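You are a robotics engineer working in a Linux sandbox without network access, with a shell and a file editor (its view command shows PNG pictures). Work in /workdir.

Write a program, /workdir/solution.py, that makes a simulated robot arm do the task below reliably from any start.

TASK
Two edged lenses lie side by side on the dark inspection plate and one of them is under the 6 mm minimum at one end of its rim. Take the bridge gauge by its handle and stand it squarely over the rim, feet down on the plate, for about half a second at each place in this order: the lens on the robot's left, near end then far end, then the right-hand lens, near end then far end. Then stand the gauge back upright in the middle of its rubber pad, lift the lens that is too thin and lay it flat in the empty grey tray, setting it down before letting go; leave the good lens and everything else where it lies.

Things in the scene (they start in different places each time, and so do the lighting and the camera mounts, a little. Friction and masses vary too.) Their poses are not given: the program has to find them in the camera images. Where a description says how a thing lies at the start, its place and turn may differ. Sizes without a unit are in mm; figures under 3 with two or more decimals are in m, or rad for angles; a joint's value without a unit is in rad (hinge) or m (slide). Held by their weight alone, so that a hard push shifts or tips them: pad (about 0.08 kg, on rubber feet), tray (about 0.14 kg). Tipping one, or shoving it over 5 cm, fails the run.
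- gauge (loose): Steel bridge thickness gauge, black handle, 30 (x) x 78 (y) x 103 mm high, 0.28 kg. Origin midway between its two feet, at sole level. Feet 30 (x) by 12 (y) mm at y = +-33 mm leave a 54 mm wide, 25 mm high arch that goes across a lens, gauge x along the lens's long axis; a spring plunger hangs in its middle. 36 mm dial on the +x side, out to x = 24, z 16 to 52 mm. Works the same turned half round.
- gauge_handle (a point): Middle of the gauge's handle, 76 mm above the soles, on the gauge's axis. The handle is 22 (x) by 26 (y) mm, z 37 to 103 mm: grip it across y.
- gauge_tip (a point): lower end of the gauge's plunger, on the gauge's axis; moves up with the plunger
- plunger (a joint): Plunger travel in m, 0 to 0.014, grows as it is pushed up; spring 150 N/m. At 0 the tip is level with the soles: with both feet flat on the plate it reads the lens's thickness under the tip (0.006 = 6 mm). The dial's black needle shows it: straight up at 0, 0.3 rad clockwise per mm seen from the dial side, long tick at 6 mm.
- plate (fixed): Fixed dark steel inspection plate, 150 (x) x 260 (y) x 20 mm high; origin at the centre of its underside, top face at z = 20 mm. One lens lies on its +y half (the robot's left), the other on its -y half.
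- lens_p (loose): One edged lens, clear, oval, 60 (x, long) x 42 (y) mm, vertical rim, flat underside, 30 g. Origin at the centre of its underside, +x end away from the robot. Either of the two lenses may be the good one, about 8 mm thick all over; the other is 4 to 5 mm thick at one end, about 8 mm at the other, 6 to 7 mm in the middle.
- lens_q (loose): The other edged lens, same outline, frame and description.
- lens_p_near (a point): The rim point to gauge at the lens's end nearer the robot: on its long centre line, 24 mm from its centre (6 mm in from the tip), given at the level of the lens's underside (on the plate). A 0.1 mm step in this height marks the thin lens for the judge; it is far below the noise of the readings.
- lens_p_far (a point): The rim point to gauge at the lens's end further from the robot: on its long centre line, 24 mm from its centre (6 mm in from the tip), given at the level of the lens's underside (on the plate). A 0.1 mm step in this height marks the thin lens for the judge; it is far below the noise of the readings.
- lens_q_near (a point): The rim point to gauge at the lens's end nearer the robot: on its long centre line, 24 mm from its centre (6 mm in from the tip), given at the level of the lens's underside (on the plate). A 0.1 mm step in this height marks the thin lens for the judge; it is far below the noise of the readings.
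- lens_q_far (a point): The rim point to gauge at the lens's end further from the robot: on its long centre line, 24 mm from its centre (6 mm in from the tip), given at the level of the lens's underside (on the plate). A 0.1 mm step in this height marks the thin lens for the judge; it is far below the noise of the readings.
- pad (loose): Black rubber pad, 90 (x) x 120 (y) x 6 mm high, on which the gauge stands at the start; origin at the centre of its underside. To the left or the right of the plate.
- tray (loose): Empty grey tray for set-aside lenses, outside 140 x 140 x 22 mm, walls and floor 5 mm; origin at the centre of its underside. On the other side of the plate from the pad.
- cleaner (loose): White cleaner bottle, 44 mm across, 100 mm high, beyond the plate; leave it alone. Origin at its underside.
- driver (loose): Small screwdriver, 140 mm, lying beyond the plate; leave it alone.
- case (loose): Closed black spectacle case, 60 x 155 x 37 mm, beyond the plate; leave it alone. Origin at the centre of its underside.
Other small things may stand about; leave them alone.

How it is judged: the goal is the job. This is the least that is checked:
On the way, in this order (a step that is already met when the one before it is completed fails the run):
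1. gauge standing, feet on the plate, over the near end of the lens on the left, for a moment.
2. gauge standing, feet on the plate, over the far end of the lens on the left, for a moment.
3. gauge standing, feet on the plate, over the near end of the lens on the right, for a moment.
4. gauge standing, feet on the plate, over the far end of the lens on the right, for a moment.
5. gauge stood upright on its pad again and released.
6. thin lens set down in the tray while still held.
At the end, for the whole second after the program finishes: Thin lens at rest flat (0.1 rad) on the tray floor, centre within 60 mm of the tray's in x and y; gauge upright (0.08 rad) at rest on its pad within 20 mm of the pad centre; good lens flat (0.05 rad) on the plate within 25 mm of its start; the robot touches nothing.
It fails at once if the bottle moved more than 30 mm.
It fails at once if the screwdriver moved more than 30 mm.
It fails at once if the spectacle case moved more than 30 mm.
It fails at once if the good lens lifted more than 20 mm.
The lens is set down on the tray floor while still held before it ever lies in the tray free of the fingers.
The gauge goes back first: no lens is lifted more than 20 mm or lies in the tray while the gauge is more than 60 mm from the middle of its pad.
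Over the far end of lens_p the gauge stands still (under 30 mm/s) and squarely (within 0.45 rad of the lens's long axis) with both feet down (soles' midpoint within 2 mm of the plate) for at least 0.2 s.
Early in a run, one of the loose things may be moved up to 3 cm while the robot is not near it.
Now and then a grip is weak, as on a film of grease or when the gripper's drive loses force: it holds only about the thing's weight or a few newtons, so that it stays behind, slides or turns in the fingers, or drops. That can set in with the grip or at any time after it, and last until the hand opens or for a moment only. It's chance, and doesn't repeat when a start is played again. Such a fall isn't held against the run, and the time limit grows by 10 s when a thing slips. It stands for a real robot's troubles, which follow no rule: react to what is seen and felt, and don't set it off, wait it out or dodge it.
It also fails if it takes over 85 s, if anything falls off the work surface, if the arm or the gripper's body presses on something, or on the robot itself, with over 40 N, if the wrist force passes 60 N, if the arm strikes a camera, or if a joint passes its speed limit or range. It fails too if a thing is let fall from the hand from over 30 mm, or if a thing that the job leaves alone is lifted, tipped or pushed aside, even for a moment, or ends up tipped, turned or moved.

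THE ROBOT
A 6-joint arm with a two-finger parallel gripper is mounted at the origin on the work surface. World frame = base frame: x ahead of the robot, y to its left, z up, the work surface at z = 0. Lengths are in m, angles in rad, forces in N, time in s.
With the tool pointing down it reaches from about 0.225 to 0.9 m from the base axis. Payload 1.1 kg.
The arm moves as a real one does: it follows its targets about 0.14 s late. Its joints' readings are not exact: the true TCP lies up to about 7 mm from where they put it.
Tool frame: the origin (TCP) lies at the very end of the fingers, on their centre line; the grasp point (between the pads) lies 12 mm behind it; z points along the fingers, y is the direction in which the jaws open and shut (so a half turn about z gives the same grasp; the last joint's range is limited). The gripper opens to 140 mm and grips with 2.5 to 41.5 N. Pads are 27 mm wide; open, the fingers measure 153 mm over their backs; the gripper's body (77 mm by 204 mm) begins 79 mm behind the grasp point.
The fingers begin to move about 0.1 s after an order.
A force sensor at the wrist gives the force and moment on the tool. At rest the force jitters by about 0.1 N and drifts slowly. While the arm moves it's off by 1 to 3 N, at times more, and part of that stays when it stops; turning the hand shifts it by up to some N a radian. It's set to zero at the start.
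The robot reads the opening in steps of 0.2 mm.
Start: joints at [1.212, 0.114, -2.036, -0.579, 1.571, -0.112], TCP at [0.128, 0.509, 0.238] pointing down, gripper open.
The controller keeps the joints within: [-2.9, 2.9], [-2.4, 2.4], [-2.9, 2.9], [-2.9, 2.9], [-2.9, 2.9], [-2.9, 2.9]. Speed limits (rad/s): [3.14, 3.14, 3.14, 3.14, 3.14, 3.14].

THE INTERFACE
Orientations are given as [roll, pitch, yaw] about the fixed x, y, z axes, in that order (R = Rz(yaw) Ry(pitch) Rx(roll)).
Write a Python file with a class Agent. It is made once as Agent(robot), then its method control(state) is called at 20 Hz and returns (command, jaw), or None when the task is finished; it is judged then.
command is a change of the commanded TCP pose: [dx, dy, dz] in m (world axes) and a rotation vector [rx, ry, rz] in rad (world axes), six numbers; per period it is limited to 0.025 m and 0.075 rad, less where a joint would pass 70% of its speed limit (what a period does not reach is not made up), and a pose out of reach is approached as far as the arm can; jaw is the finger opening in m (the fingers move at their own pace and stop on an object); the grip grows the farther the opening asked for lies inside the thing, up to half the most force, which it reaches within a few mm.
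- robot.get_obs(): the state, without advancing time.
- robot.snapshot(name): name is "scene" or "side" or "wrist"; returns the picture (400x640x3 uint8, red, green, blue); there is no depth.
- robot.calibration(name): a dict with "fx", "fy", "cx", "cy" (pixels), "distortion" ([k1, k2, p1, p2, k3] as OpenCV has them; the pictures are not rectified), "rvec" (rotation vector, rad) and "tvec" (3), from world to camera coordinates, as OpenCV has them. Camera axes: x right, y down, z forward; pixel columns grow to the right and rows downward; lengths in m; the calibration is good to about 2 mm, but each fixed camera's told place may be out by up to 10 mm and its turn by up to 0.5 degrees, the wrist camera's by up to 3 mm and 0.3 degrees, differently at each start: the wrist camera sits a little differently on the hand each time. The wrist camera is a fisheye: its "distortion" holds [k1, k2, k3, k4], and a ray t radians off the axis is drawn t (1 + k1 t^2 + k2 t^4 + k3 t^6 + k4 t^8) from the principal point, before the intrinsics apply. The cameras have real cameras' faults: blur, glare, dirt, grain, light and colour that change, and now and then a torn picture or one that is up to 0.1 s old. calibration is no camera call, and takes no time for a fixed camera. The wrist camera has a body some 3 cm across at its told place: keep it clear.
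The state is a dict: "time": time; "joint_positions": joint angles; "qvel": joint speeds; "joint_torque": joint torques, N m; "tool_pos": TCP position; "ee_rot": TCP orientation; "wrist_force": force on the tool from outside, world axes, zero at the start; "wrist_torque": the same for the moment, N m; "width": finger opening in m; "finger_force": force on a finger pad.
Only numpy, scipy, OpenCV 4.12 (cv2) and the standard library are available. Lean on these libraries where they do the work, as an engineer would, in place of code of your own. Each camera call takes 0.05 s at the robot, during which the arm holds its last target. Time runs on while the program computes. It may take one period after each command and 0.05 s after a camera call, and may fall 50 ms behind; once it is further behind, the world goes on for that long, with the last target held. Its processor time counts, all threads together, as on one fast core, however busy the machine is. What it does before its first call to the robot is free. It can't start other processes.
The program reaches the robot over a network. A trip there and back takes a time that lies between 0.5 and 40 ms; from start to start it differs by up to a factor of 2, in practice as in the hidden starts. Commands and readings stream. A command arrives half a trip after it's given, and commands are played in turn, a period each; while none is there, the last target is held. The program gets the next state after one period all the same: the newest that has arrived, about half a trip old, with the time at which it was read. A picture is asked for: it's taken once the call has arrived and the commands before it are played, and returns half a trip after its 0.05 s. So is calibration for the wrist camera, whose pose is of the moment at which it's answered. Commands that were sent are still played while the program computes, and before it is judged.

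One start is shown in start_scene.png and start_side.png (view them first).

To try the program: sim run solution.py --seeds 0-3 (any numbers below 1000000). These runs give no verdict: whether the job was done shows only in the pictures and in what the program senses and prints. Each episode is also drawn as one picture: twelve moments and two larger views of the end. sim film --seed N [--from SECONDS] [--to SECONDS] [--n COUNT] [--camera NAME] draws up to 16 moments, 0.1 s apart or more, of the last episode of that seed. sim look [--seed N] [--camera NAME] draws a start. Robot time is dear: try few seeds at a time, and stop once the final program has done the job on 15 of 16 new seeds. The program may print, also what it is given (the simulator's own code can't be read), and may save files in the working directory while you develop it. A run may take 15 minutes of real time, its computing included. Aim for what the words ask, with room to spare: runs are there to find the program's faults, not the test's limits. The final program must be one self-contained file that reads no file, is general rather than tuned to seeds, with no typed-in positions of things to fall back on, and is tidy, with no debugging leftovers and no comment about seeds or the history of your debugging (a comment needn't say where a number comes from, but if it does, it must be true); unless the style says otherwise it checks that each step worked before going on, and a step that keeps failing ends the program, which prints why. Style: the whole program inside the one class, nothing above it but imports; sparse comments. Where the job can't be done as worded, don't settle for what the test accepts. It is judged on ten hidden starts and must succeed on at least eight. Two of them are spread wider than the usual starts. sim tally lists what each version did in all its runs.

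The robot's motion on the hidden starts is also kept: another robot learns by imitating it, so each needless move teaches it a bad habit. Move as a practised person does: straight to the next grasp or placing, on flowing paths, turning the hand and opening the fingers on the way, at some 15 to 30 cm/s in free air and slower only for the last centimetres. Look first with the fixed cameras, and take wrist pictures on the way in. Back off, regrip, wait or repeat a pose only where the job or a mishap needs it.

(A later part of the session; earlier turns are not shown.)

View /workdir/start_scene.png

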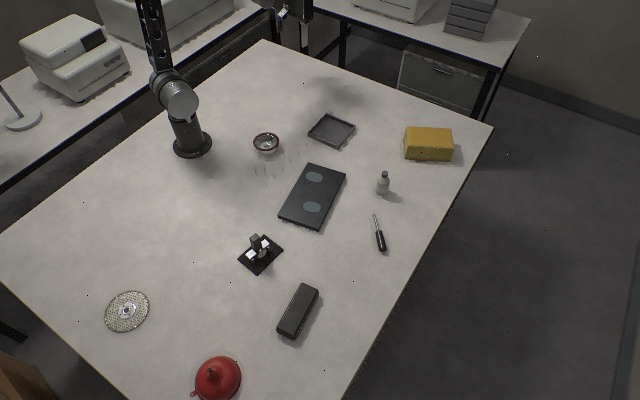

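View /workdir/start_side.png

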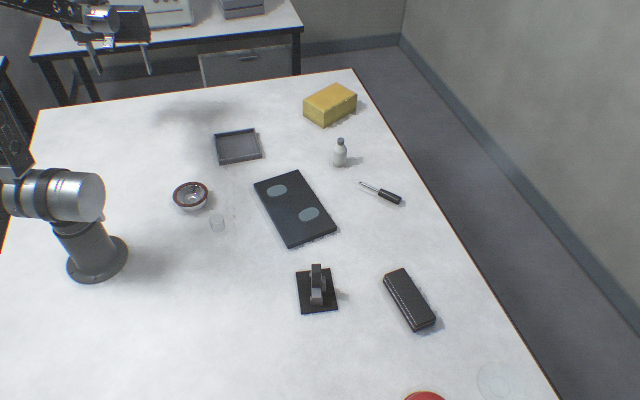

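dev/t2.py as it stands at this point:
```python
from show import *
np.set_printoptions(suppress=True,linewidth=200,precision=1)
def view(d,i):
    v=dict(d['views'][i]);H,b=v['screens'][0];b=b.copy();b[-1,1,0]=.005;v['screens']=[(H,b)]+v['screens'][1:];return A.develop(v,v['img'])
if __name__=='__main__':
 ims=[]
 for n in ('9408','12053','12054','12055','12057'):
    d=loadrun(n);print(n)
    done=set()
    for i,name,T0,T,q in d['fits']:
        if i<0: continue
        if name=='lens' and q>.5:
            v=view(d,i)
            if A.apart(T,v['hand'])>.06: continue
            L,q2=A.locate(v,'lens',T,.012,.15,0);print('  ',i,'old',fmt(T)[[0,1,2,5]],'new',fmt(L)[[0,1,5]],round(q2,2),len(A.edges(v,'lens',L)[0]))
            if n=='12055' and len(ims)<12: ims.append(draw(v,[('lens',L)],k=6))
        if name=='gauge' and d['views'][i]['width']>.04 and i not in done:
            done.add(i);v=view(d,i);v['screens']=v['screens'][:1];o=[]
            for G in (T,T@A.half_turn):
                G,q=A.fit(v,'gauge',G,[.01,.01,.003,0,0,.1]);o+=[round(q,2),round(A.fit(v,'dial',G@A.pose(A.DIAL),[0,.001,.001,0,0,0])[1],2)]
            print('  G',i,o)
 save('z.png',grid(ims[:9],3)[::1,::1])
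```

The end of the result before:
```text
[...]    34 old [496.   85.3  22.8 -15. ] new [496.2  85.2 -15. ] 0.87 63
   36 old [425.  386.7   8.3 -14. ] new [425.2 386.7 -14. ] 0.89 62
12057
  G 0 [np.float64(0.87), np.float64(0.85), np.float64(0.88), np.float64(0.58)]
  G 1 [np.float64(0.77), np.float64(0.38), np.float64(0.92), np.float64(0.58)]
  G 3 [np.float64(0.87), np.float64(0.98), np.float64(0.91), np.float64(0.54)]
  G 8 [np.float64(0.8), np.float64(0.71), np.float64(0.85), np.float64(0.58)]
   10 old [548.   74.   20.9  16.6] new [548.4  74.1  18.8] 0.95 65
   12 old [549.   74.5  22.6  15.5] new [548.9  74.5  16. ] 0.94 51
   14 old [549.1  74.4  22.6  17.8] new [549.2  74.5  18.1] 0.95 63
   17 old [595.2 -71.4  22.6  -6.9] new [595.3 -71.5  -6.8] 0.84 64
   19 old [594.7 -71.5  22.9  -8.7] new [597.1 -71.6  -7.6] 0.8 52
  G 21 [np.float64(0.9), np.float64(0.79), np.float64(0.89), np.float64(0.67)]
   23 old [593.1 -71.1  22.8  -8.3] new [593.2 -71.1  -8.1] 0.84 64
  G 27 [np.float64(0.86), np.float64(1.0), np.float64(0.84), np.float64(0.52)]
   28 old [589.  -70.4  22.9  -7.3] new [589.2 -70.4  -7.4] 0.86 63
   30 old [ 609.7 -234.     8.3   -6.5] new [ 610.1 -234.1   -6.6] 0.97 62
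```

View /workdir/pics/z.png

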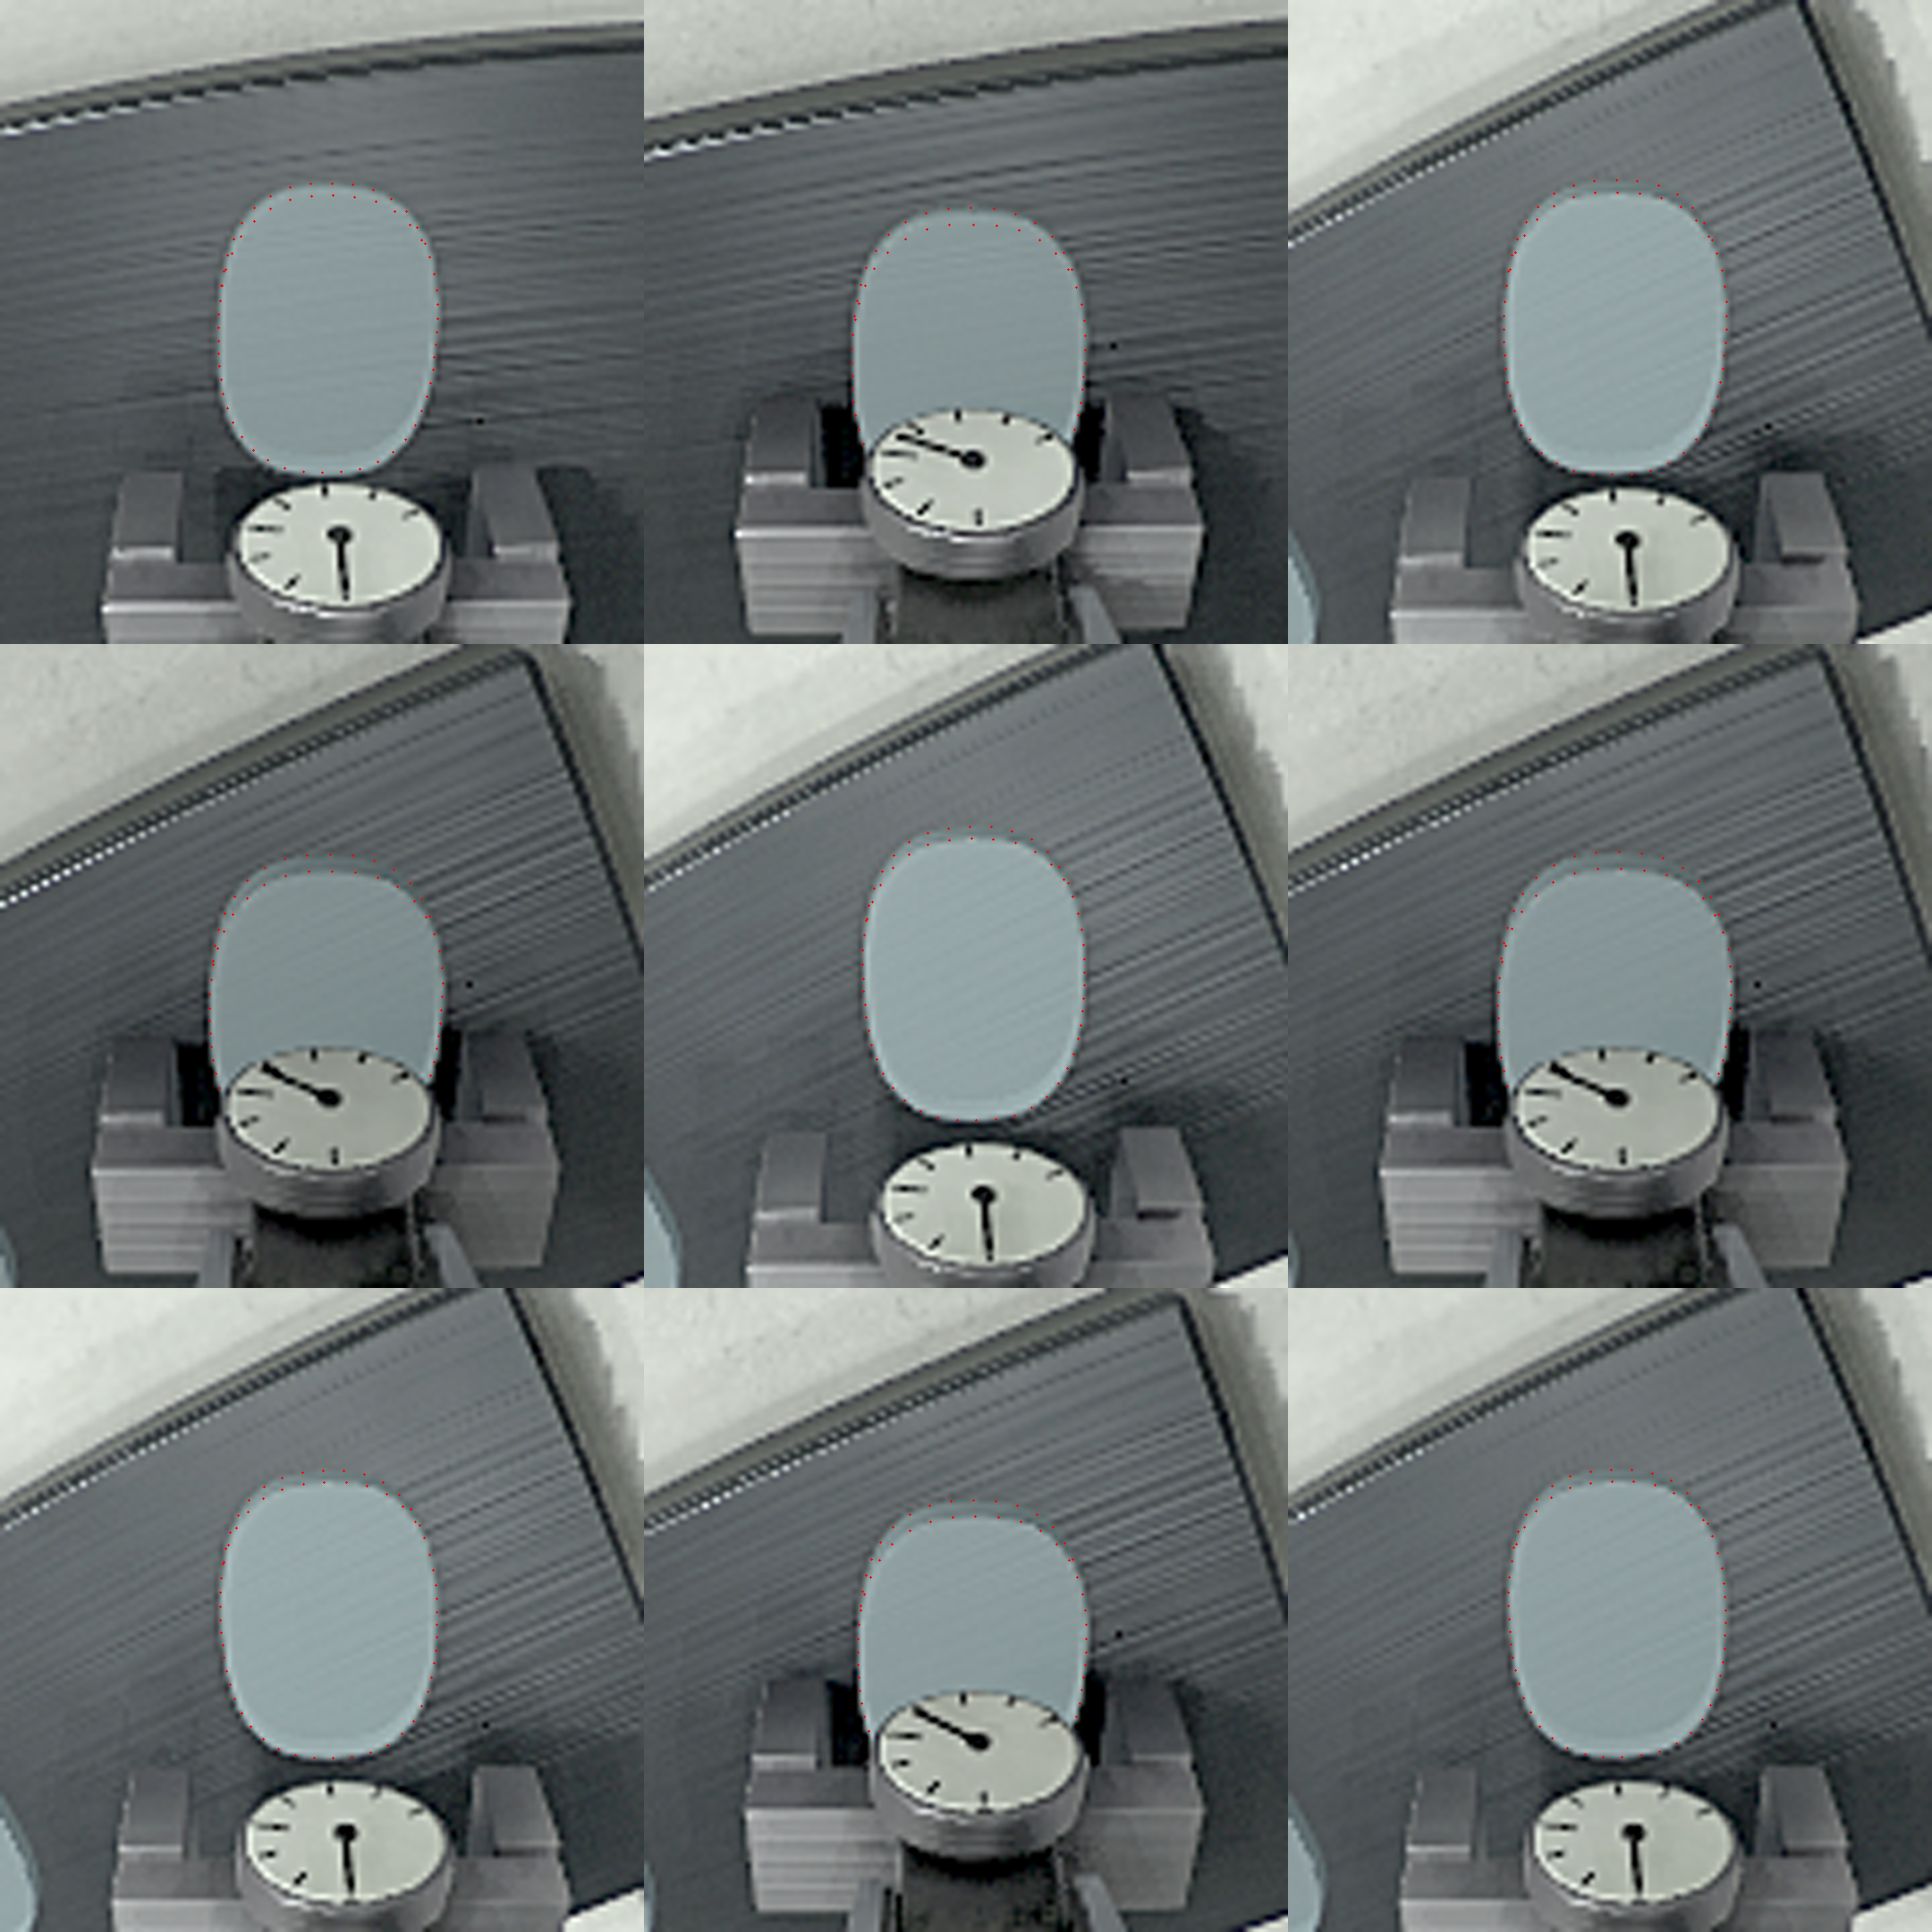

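```bash
cd /workdir/dev; cat > t3.py <<'E'
from t2 import *
def white(v,G):
    g=np.linspace(-1,1,7)
    face=[(0.024,.01*y,.034+.01*z) for y in g for z in g];handle=[(0.011,.008*y,.085+.012*z) for y in g for z in g]
    f,h=A.sample(v['light'],A.project(v,A.apply(G,[face,handle])))
    return np.percentile(f,25)-np.median(h)
for n in ('9408','9407','12053','12054','12055','12057'):
    d=loadrun(n);print(n);done=set()
    for i,name,T0,T,q in d['fits']:
        if i>=0 and name=='gauge' and d['views'][i]['width']>.04 and i not in done:
            done.add(i);v=view(d,i);print('  white',i,round(white(v,T),2))
    P=[f[3] for f in d['fits'] if f[1]=='plate'][0]
    L0=[f[3] for f in d['fits'] if f[1]=='lens' and f[0]>=0][0]
    for i in range(len(d['views'])):
        v=view(d,i)
        if A.apart(v['hand'],P)>.15 or n=='9407': continue
        Pi,q=A.locate(v,'plate',P,.01,0)
        L,q2=A.locate(v,'lens',Pi@np.linalg.inv(P)@L0,.012,.15,0)
        if q2>.7: print('  ',i,round(d['views'][i]['t'],1),'left lens in plate',fmt(np.linalg.inv(Pi)@L)[[0,1,5]],round(q,2),round(q2,2),len(A.edges(v,'lens',L)[0]))
E
python3 t3.py
```

```text
9408
  white 0 0.69
   2 5.5 left lens in plate [ 11.3  75.3 -45. ] 1.0 0.86 63
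   3 6.7 left lens in plate [ 12.6  74.6 -41.5] 0.99 0.87 52
   5 11.2 left lens in plate [  8.8  75.3 -38.3] 1.0 0.84 69
   6 13.1 left lens in plate [  8.2  75.9 -38.6] 1.0 0.82 65
   8 18.9 left lens in plate [  7.8  75.5 -41.3] 1.0 0.84 63
9407
  white 0 0.86
12053
  white 0 1.0
  white 15 1.15
   2 8.7 left lens in plate [ 1.8 60.  -3.3] 1.0 0.94 68
   3 10.0 left lens in plate [ 2.  60.3 -3.7] 0.99 0.98 51
   4 10.1 left lens in plate [ 2.  60.3 -4.4] 0.98 0.98 51
   7 13.5 left lens in plate [-3.8 61.1 -4.1] 1.0 1.0 70
   8 14.9 left lens in plate [-4.  61.4 -4.5] 1.0 0.99 71
   9 15.0 left lens in plate [-4.1 61.5 -4.6] 1.0 0.99 71
   10 15.9 left lens in plate [-4.1 61.5 -4.3] 0.99 0.99 71
   11 16.8 left lens in plate [-3.7 61.2 -4.2] 0.99 0.99 70
   12 18.3 left lens in plate [-1.9 61.8 -6.2] 0.82 0.96 70
   13 18.4 left lens in plate [-1.9 61.8 -5.8] 0.8 0.96 70
   16 24.4 left lens in plate [-3.5 61.1 -4.1] 0.99 1.0 70
12054
  white 0 0.62
  white 3 0.75
  white 16 0.69
   5 11.7 left lens in plate [ 3.8 32.3 19.5] 1.0 0.83 60
   6 12.7 left lens in plate [ 5.8 32.8 19.1] 1.0 0.84 51
   7 12.8 left lens in plate [ 5.9 32.8 18.9] 1.0 0.8 51
   9 14.7 left lens in plate [13.6 26.9 39. ] 0.87 0.79 14
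   10 16.3 left lens in plate [-1.3 32.2 16.5] 0.99 0.9 70
   11 17.8 left lens in plate [ 1.1 32.3 18. ] 0.73 0.89 70
   12 17.9 left lens in plate [ 0.8 32.3 17.6] 0.73 0.86 70
   13 19.7 left lens in plate [ 0.  29.7 18.9] 0.92 0.77 71
   14 19.8 left lens in plate [ 0.2 29.2 18.8] 0.92 0.76 71
   17 25.4 left lens in plate [-1.9 31.8 18.3] 1.0 0.84 63
12055
  white 0 -1.05
  white 2 0.95
  white 17 1.06
  white 27 1.05
  white 33 1.29
   4 15.9 left lens in plate [ 19.6  34.8 -16.2] 0.76 0.84 64
   9 20.4 left lens in plate [ 12.9  36.  -19.9] 0.83 0.82 71
   10 21.8 left lens in plate [ 18.7  36.3 -19.9] 0.81 0.89 71
   11 21.9 left lens in plate [ 18.6  36.3 -19.8] 0.81 0.86 71
   12 22.8 left lens in plate [ 11.5  36.1 -20.4] 0.77 0.89 71
   13 23.7 left lens in plate [ 13.   36.  -19.9] 0.9 0.86 71
   14 25.1 left lens in plate [ 11.3  36.  -20.2] 0.78 0.87 71
   15 25.2 left lens in plate [ 11.2  36.1 -19.7] 0.78 0.87 71
   16 26.0 left lens in plate [ 11.5  36.1 -20.5] 0.76 0.87 71
   17 27.3 left lens in plate [ 11.6  36.1 -20. ] 0.79 0.87 71
   18 28.0 left lens in plate [ 11.4  35.9 -20.2] 0.75 0.89 70
   19 28.9 left lens in plate [ 13.   36.1 -19.5] 0.97 0.82 71
   20 30.4 left lens in plate [ 18.7  36.3 -20.4] 0.81 0.87 70
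   21 30.5 left lens in plate [ 18.7  36.3 -20.2] 0.8 0.87 71
   22 31.3 left lens in plate [ 11.5  36.  -20. ] 0.72 0.86 71
   23 32.2 left lens in plate [ 13.1  36.1 -20.3] 0.94 0.87 71
   24 33.6 left lens in plate [ 18.6  36.2 -20.1] 0.8 0.86 71
   25 33.7 left lens in plate [ 18.6  36.2 -20. ] 0.8 0.82 71
   26 34.5 left lens in plate [ 18.6  36.3 -20. ] 0.81 0.83 71
   27 35.8 left lens in plate [ 11.6  36.1 -19.9] 0.75 0.89 71
   28 36.5 left lens in plate [ 18.7  36.2 -19.7] 0.79 0.87 71
   29 37.4 left lens in plate [ 12.7  36.1 -20.4] 0.92 0.83 71
   30 38.9 left lens in plate [ 18.7  36.6 -19.1] 0.83 0.87 71
   31 39.1 left lens in plate [ 18.7  36.7 -18.3] 0.81 0.93 71
   34 44.6 left lens in plate [ 14.8  35.2 -16.6] 0.96 0.86 63
12057
  white 0 0.59
  white 1 -0.15
  white 3 0.92
  white 8 0.55
  white 21 0.43
  white 27 0.6
   5 17.1 left lens in plate [-8.2 58.5  8.2] 0.95 0.94 66
   6 17.2 left lens in plate [-8.1 58.5  7.8] 0.94 0.94 66
   7 17.6 left lens in plate [-8.1 58.5  8.2] 0.92 0.97 66
   8 18.9 left lens in plate [-8.  58.5  8.4] 0.91 0.89 66
   9 19.6 left lens in plate [-7.9 58.5  8.9] 0.92 0.88 65
   10 20.5 left lens in plate [-8.2 58.5  9. ] 1.0 0.95 65
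   11 21.8 left lens in plate [-8.1 58.9  5.7] 1.0 0.98 51
   12 21.9 left lens in plate [-8.2 58.9  5.9] 1.0 0.94 51
   13 22.7 left lens in plate [-8.2 58.8  7.7] 0.95 0.84 64
   14 23.6 left lens in plate [-8.3 58.6  9. ] 1.0 0.97 63
   15 25.2 left lens in plate [-0.9 58.5  6.4] 0.99 0.8 9
   16 25.3 left lens in plate [ 3.  58.5  2. ] 1.0 0.84 20
   17 27.1 left lens in plate [-9.2 60.6  9.5] 0.99 0.99 71
   18 28.5 left lens in plate [-8.6 61.1  8.5] 0.84 0.97 71
   19 28.6 left lens in plate [-6.3 61.2  8.7] 0.76 0.97 71
   20 29.4 left lens in plate [-6.3 60.9  8.7] 0.7 0.99 71
   21 31.1 left lens in plate [-9.2 61.1  8.9] 0.96 1.0 71
   22 31.7 left lens in plate [-9.1 61.   8.3] 0.94 0.99 71
   23 32.6 left lens in plate [-9.3 60.6  9. ] 0.98 1.0 71
   24 34.2 left lens in plate [-8.3 59.8 13. ] 0.92 0.97 71
   25 34.3 left lens in plate [-8.  59.9 13.5] 0.92 1.0 72
   28 41.2 left lens in plate [-8.7 60.4 10.2] 0.99 0.97 71
```

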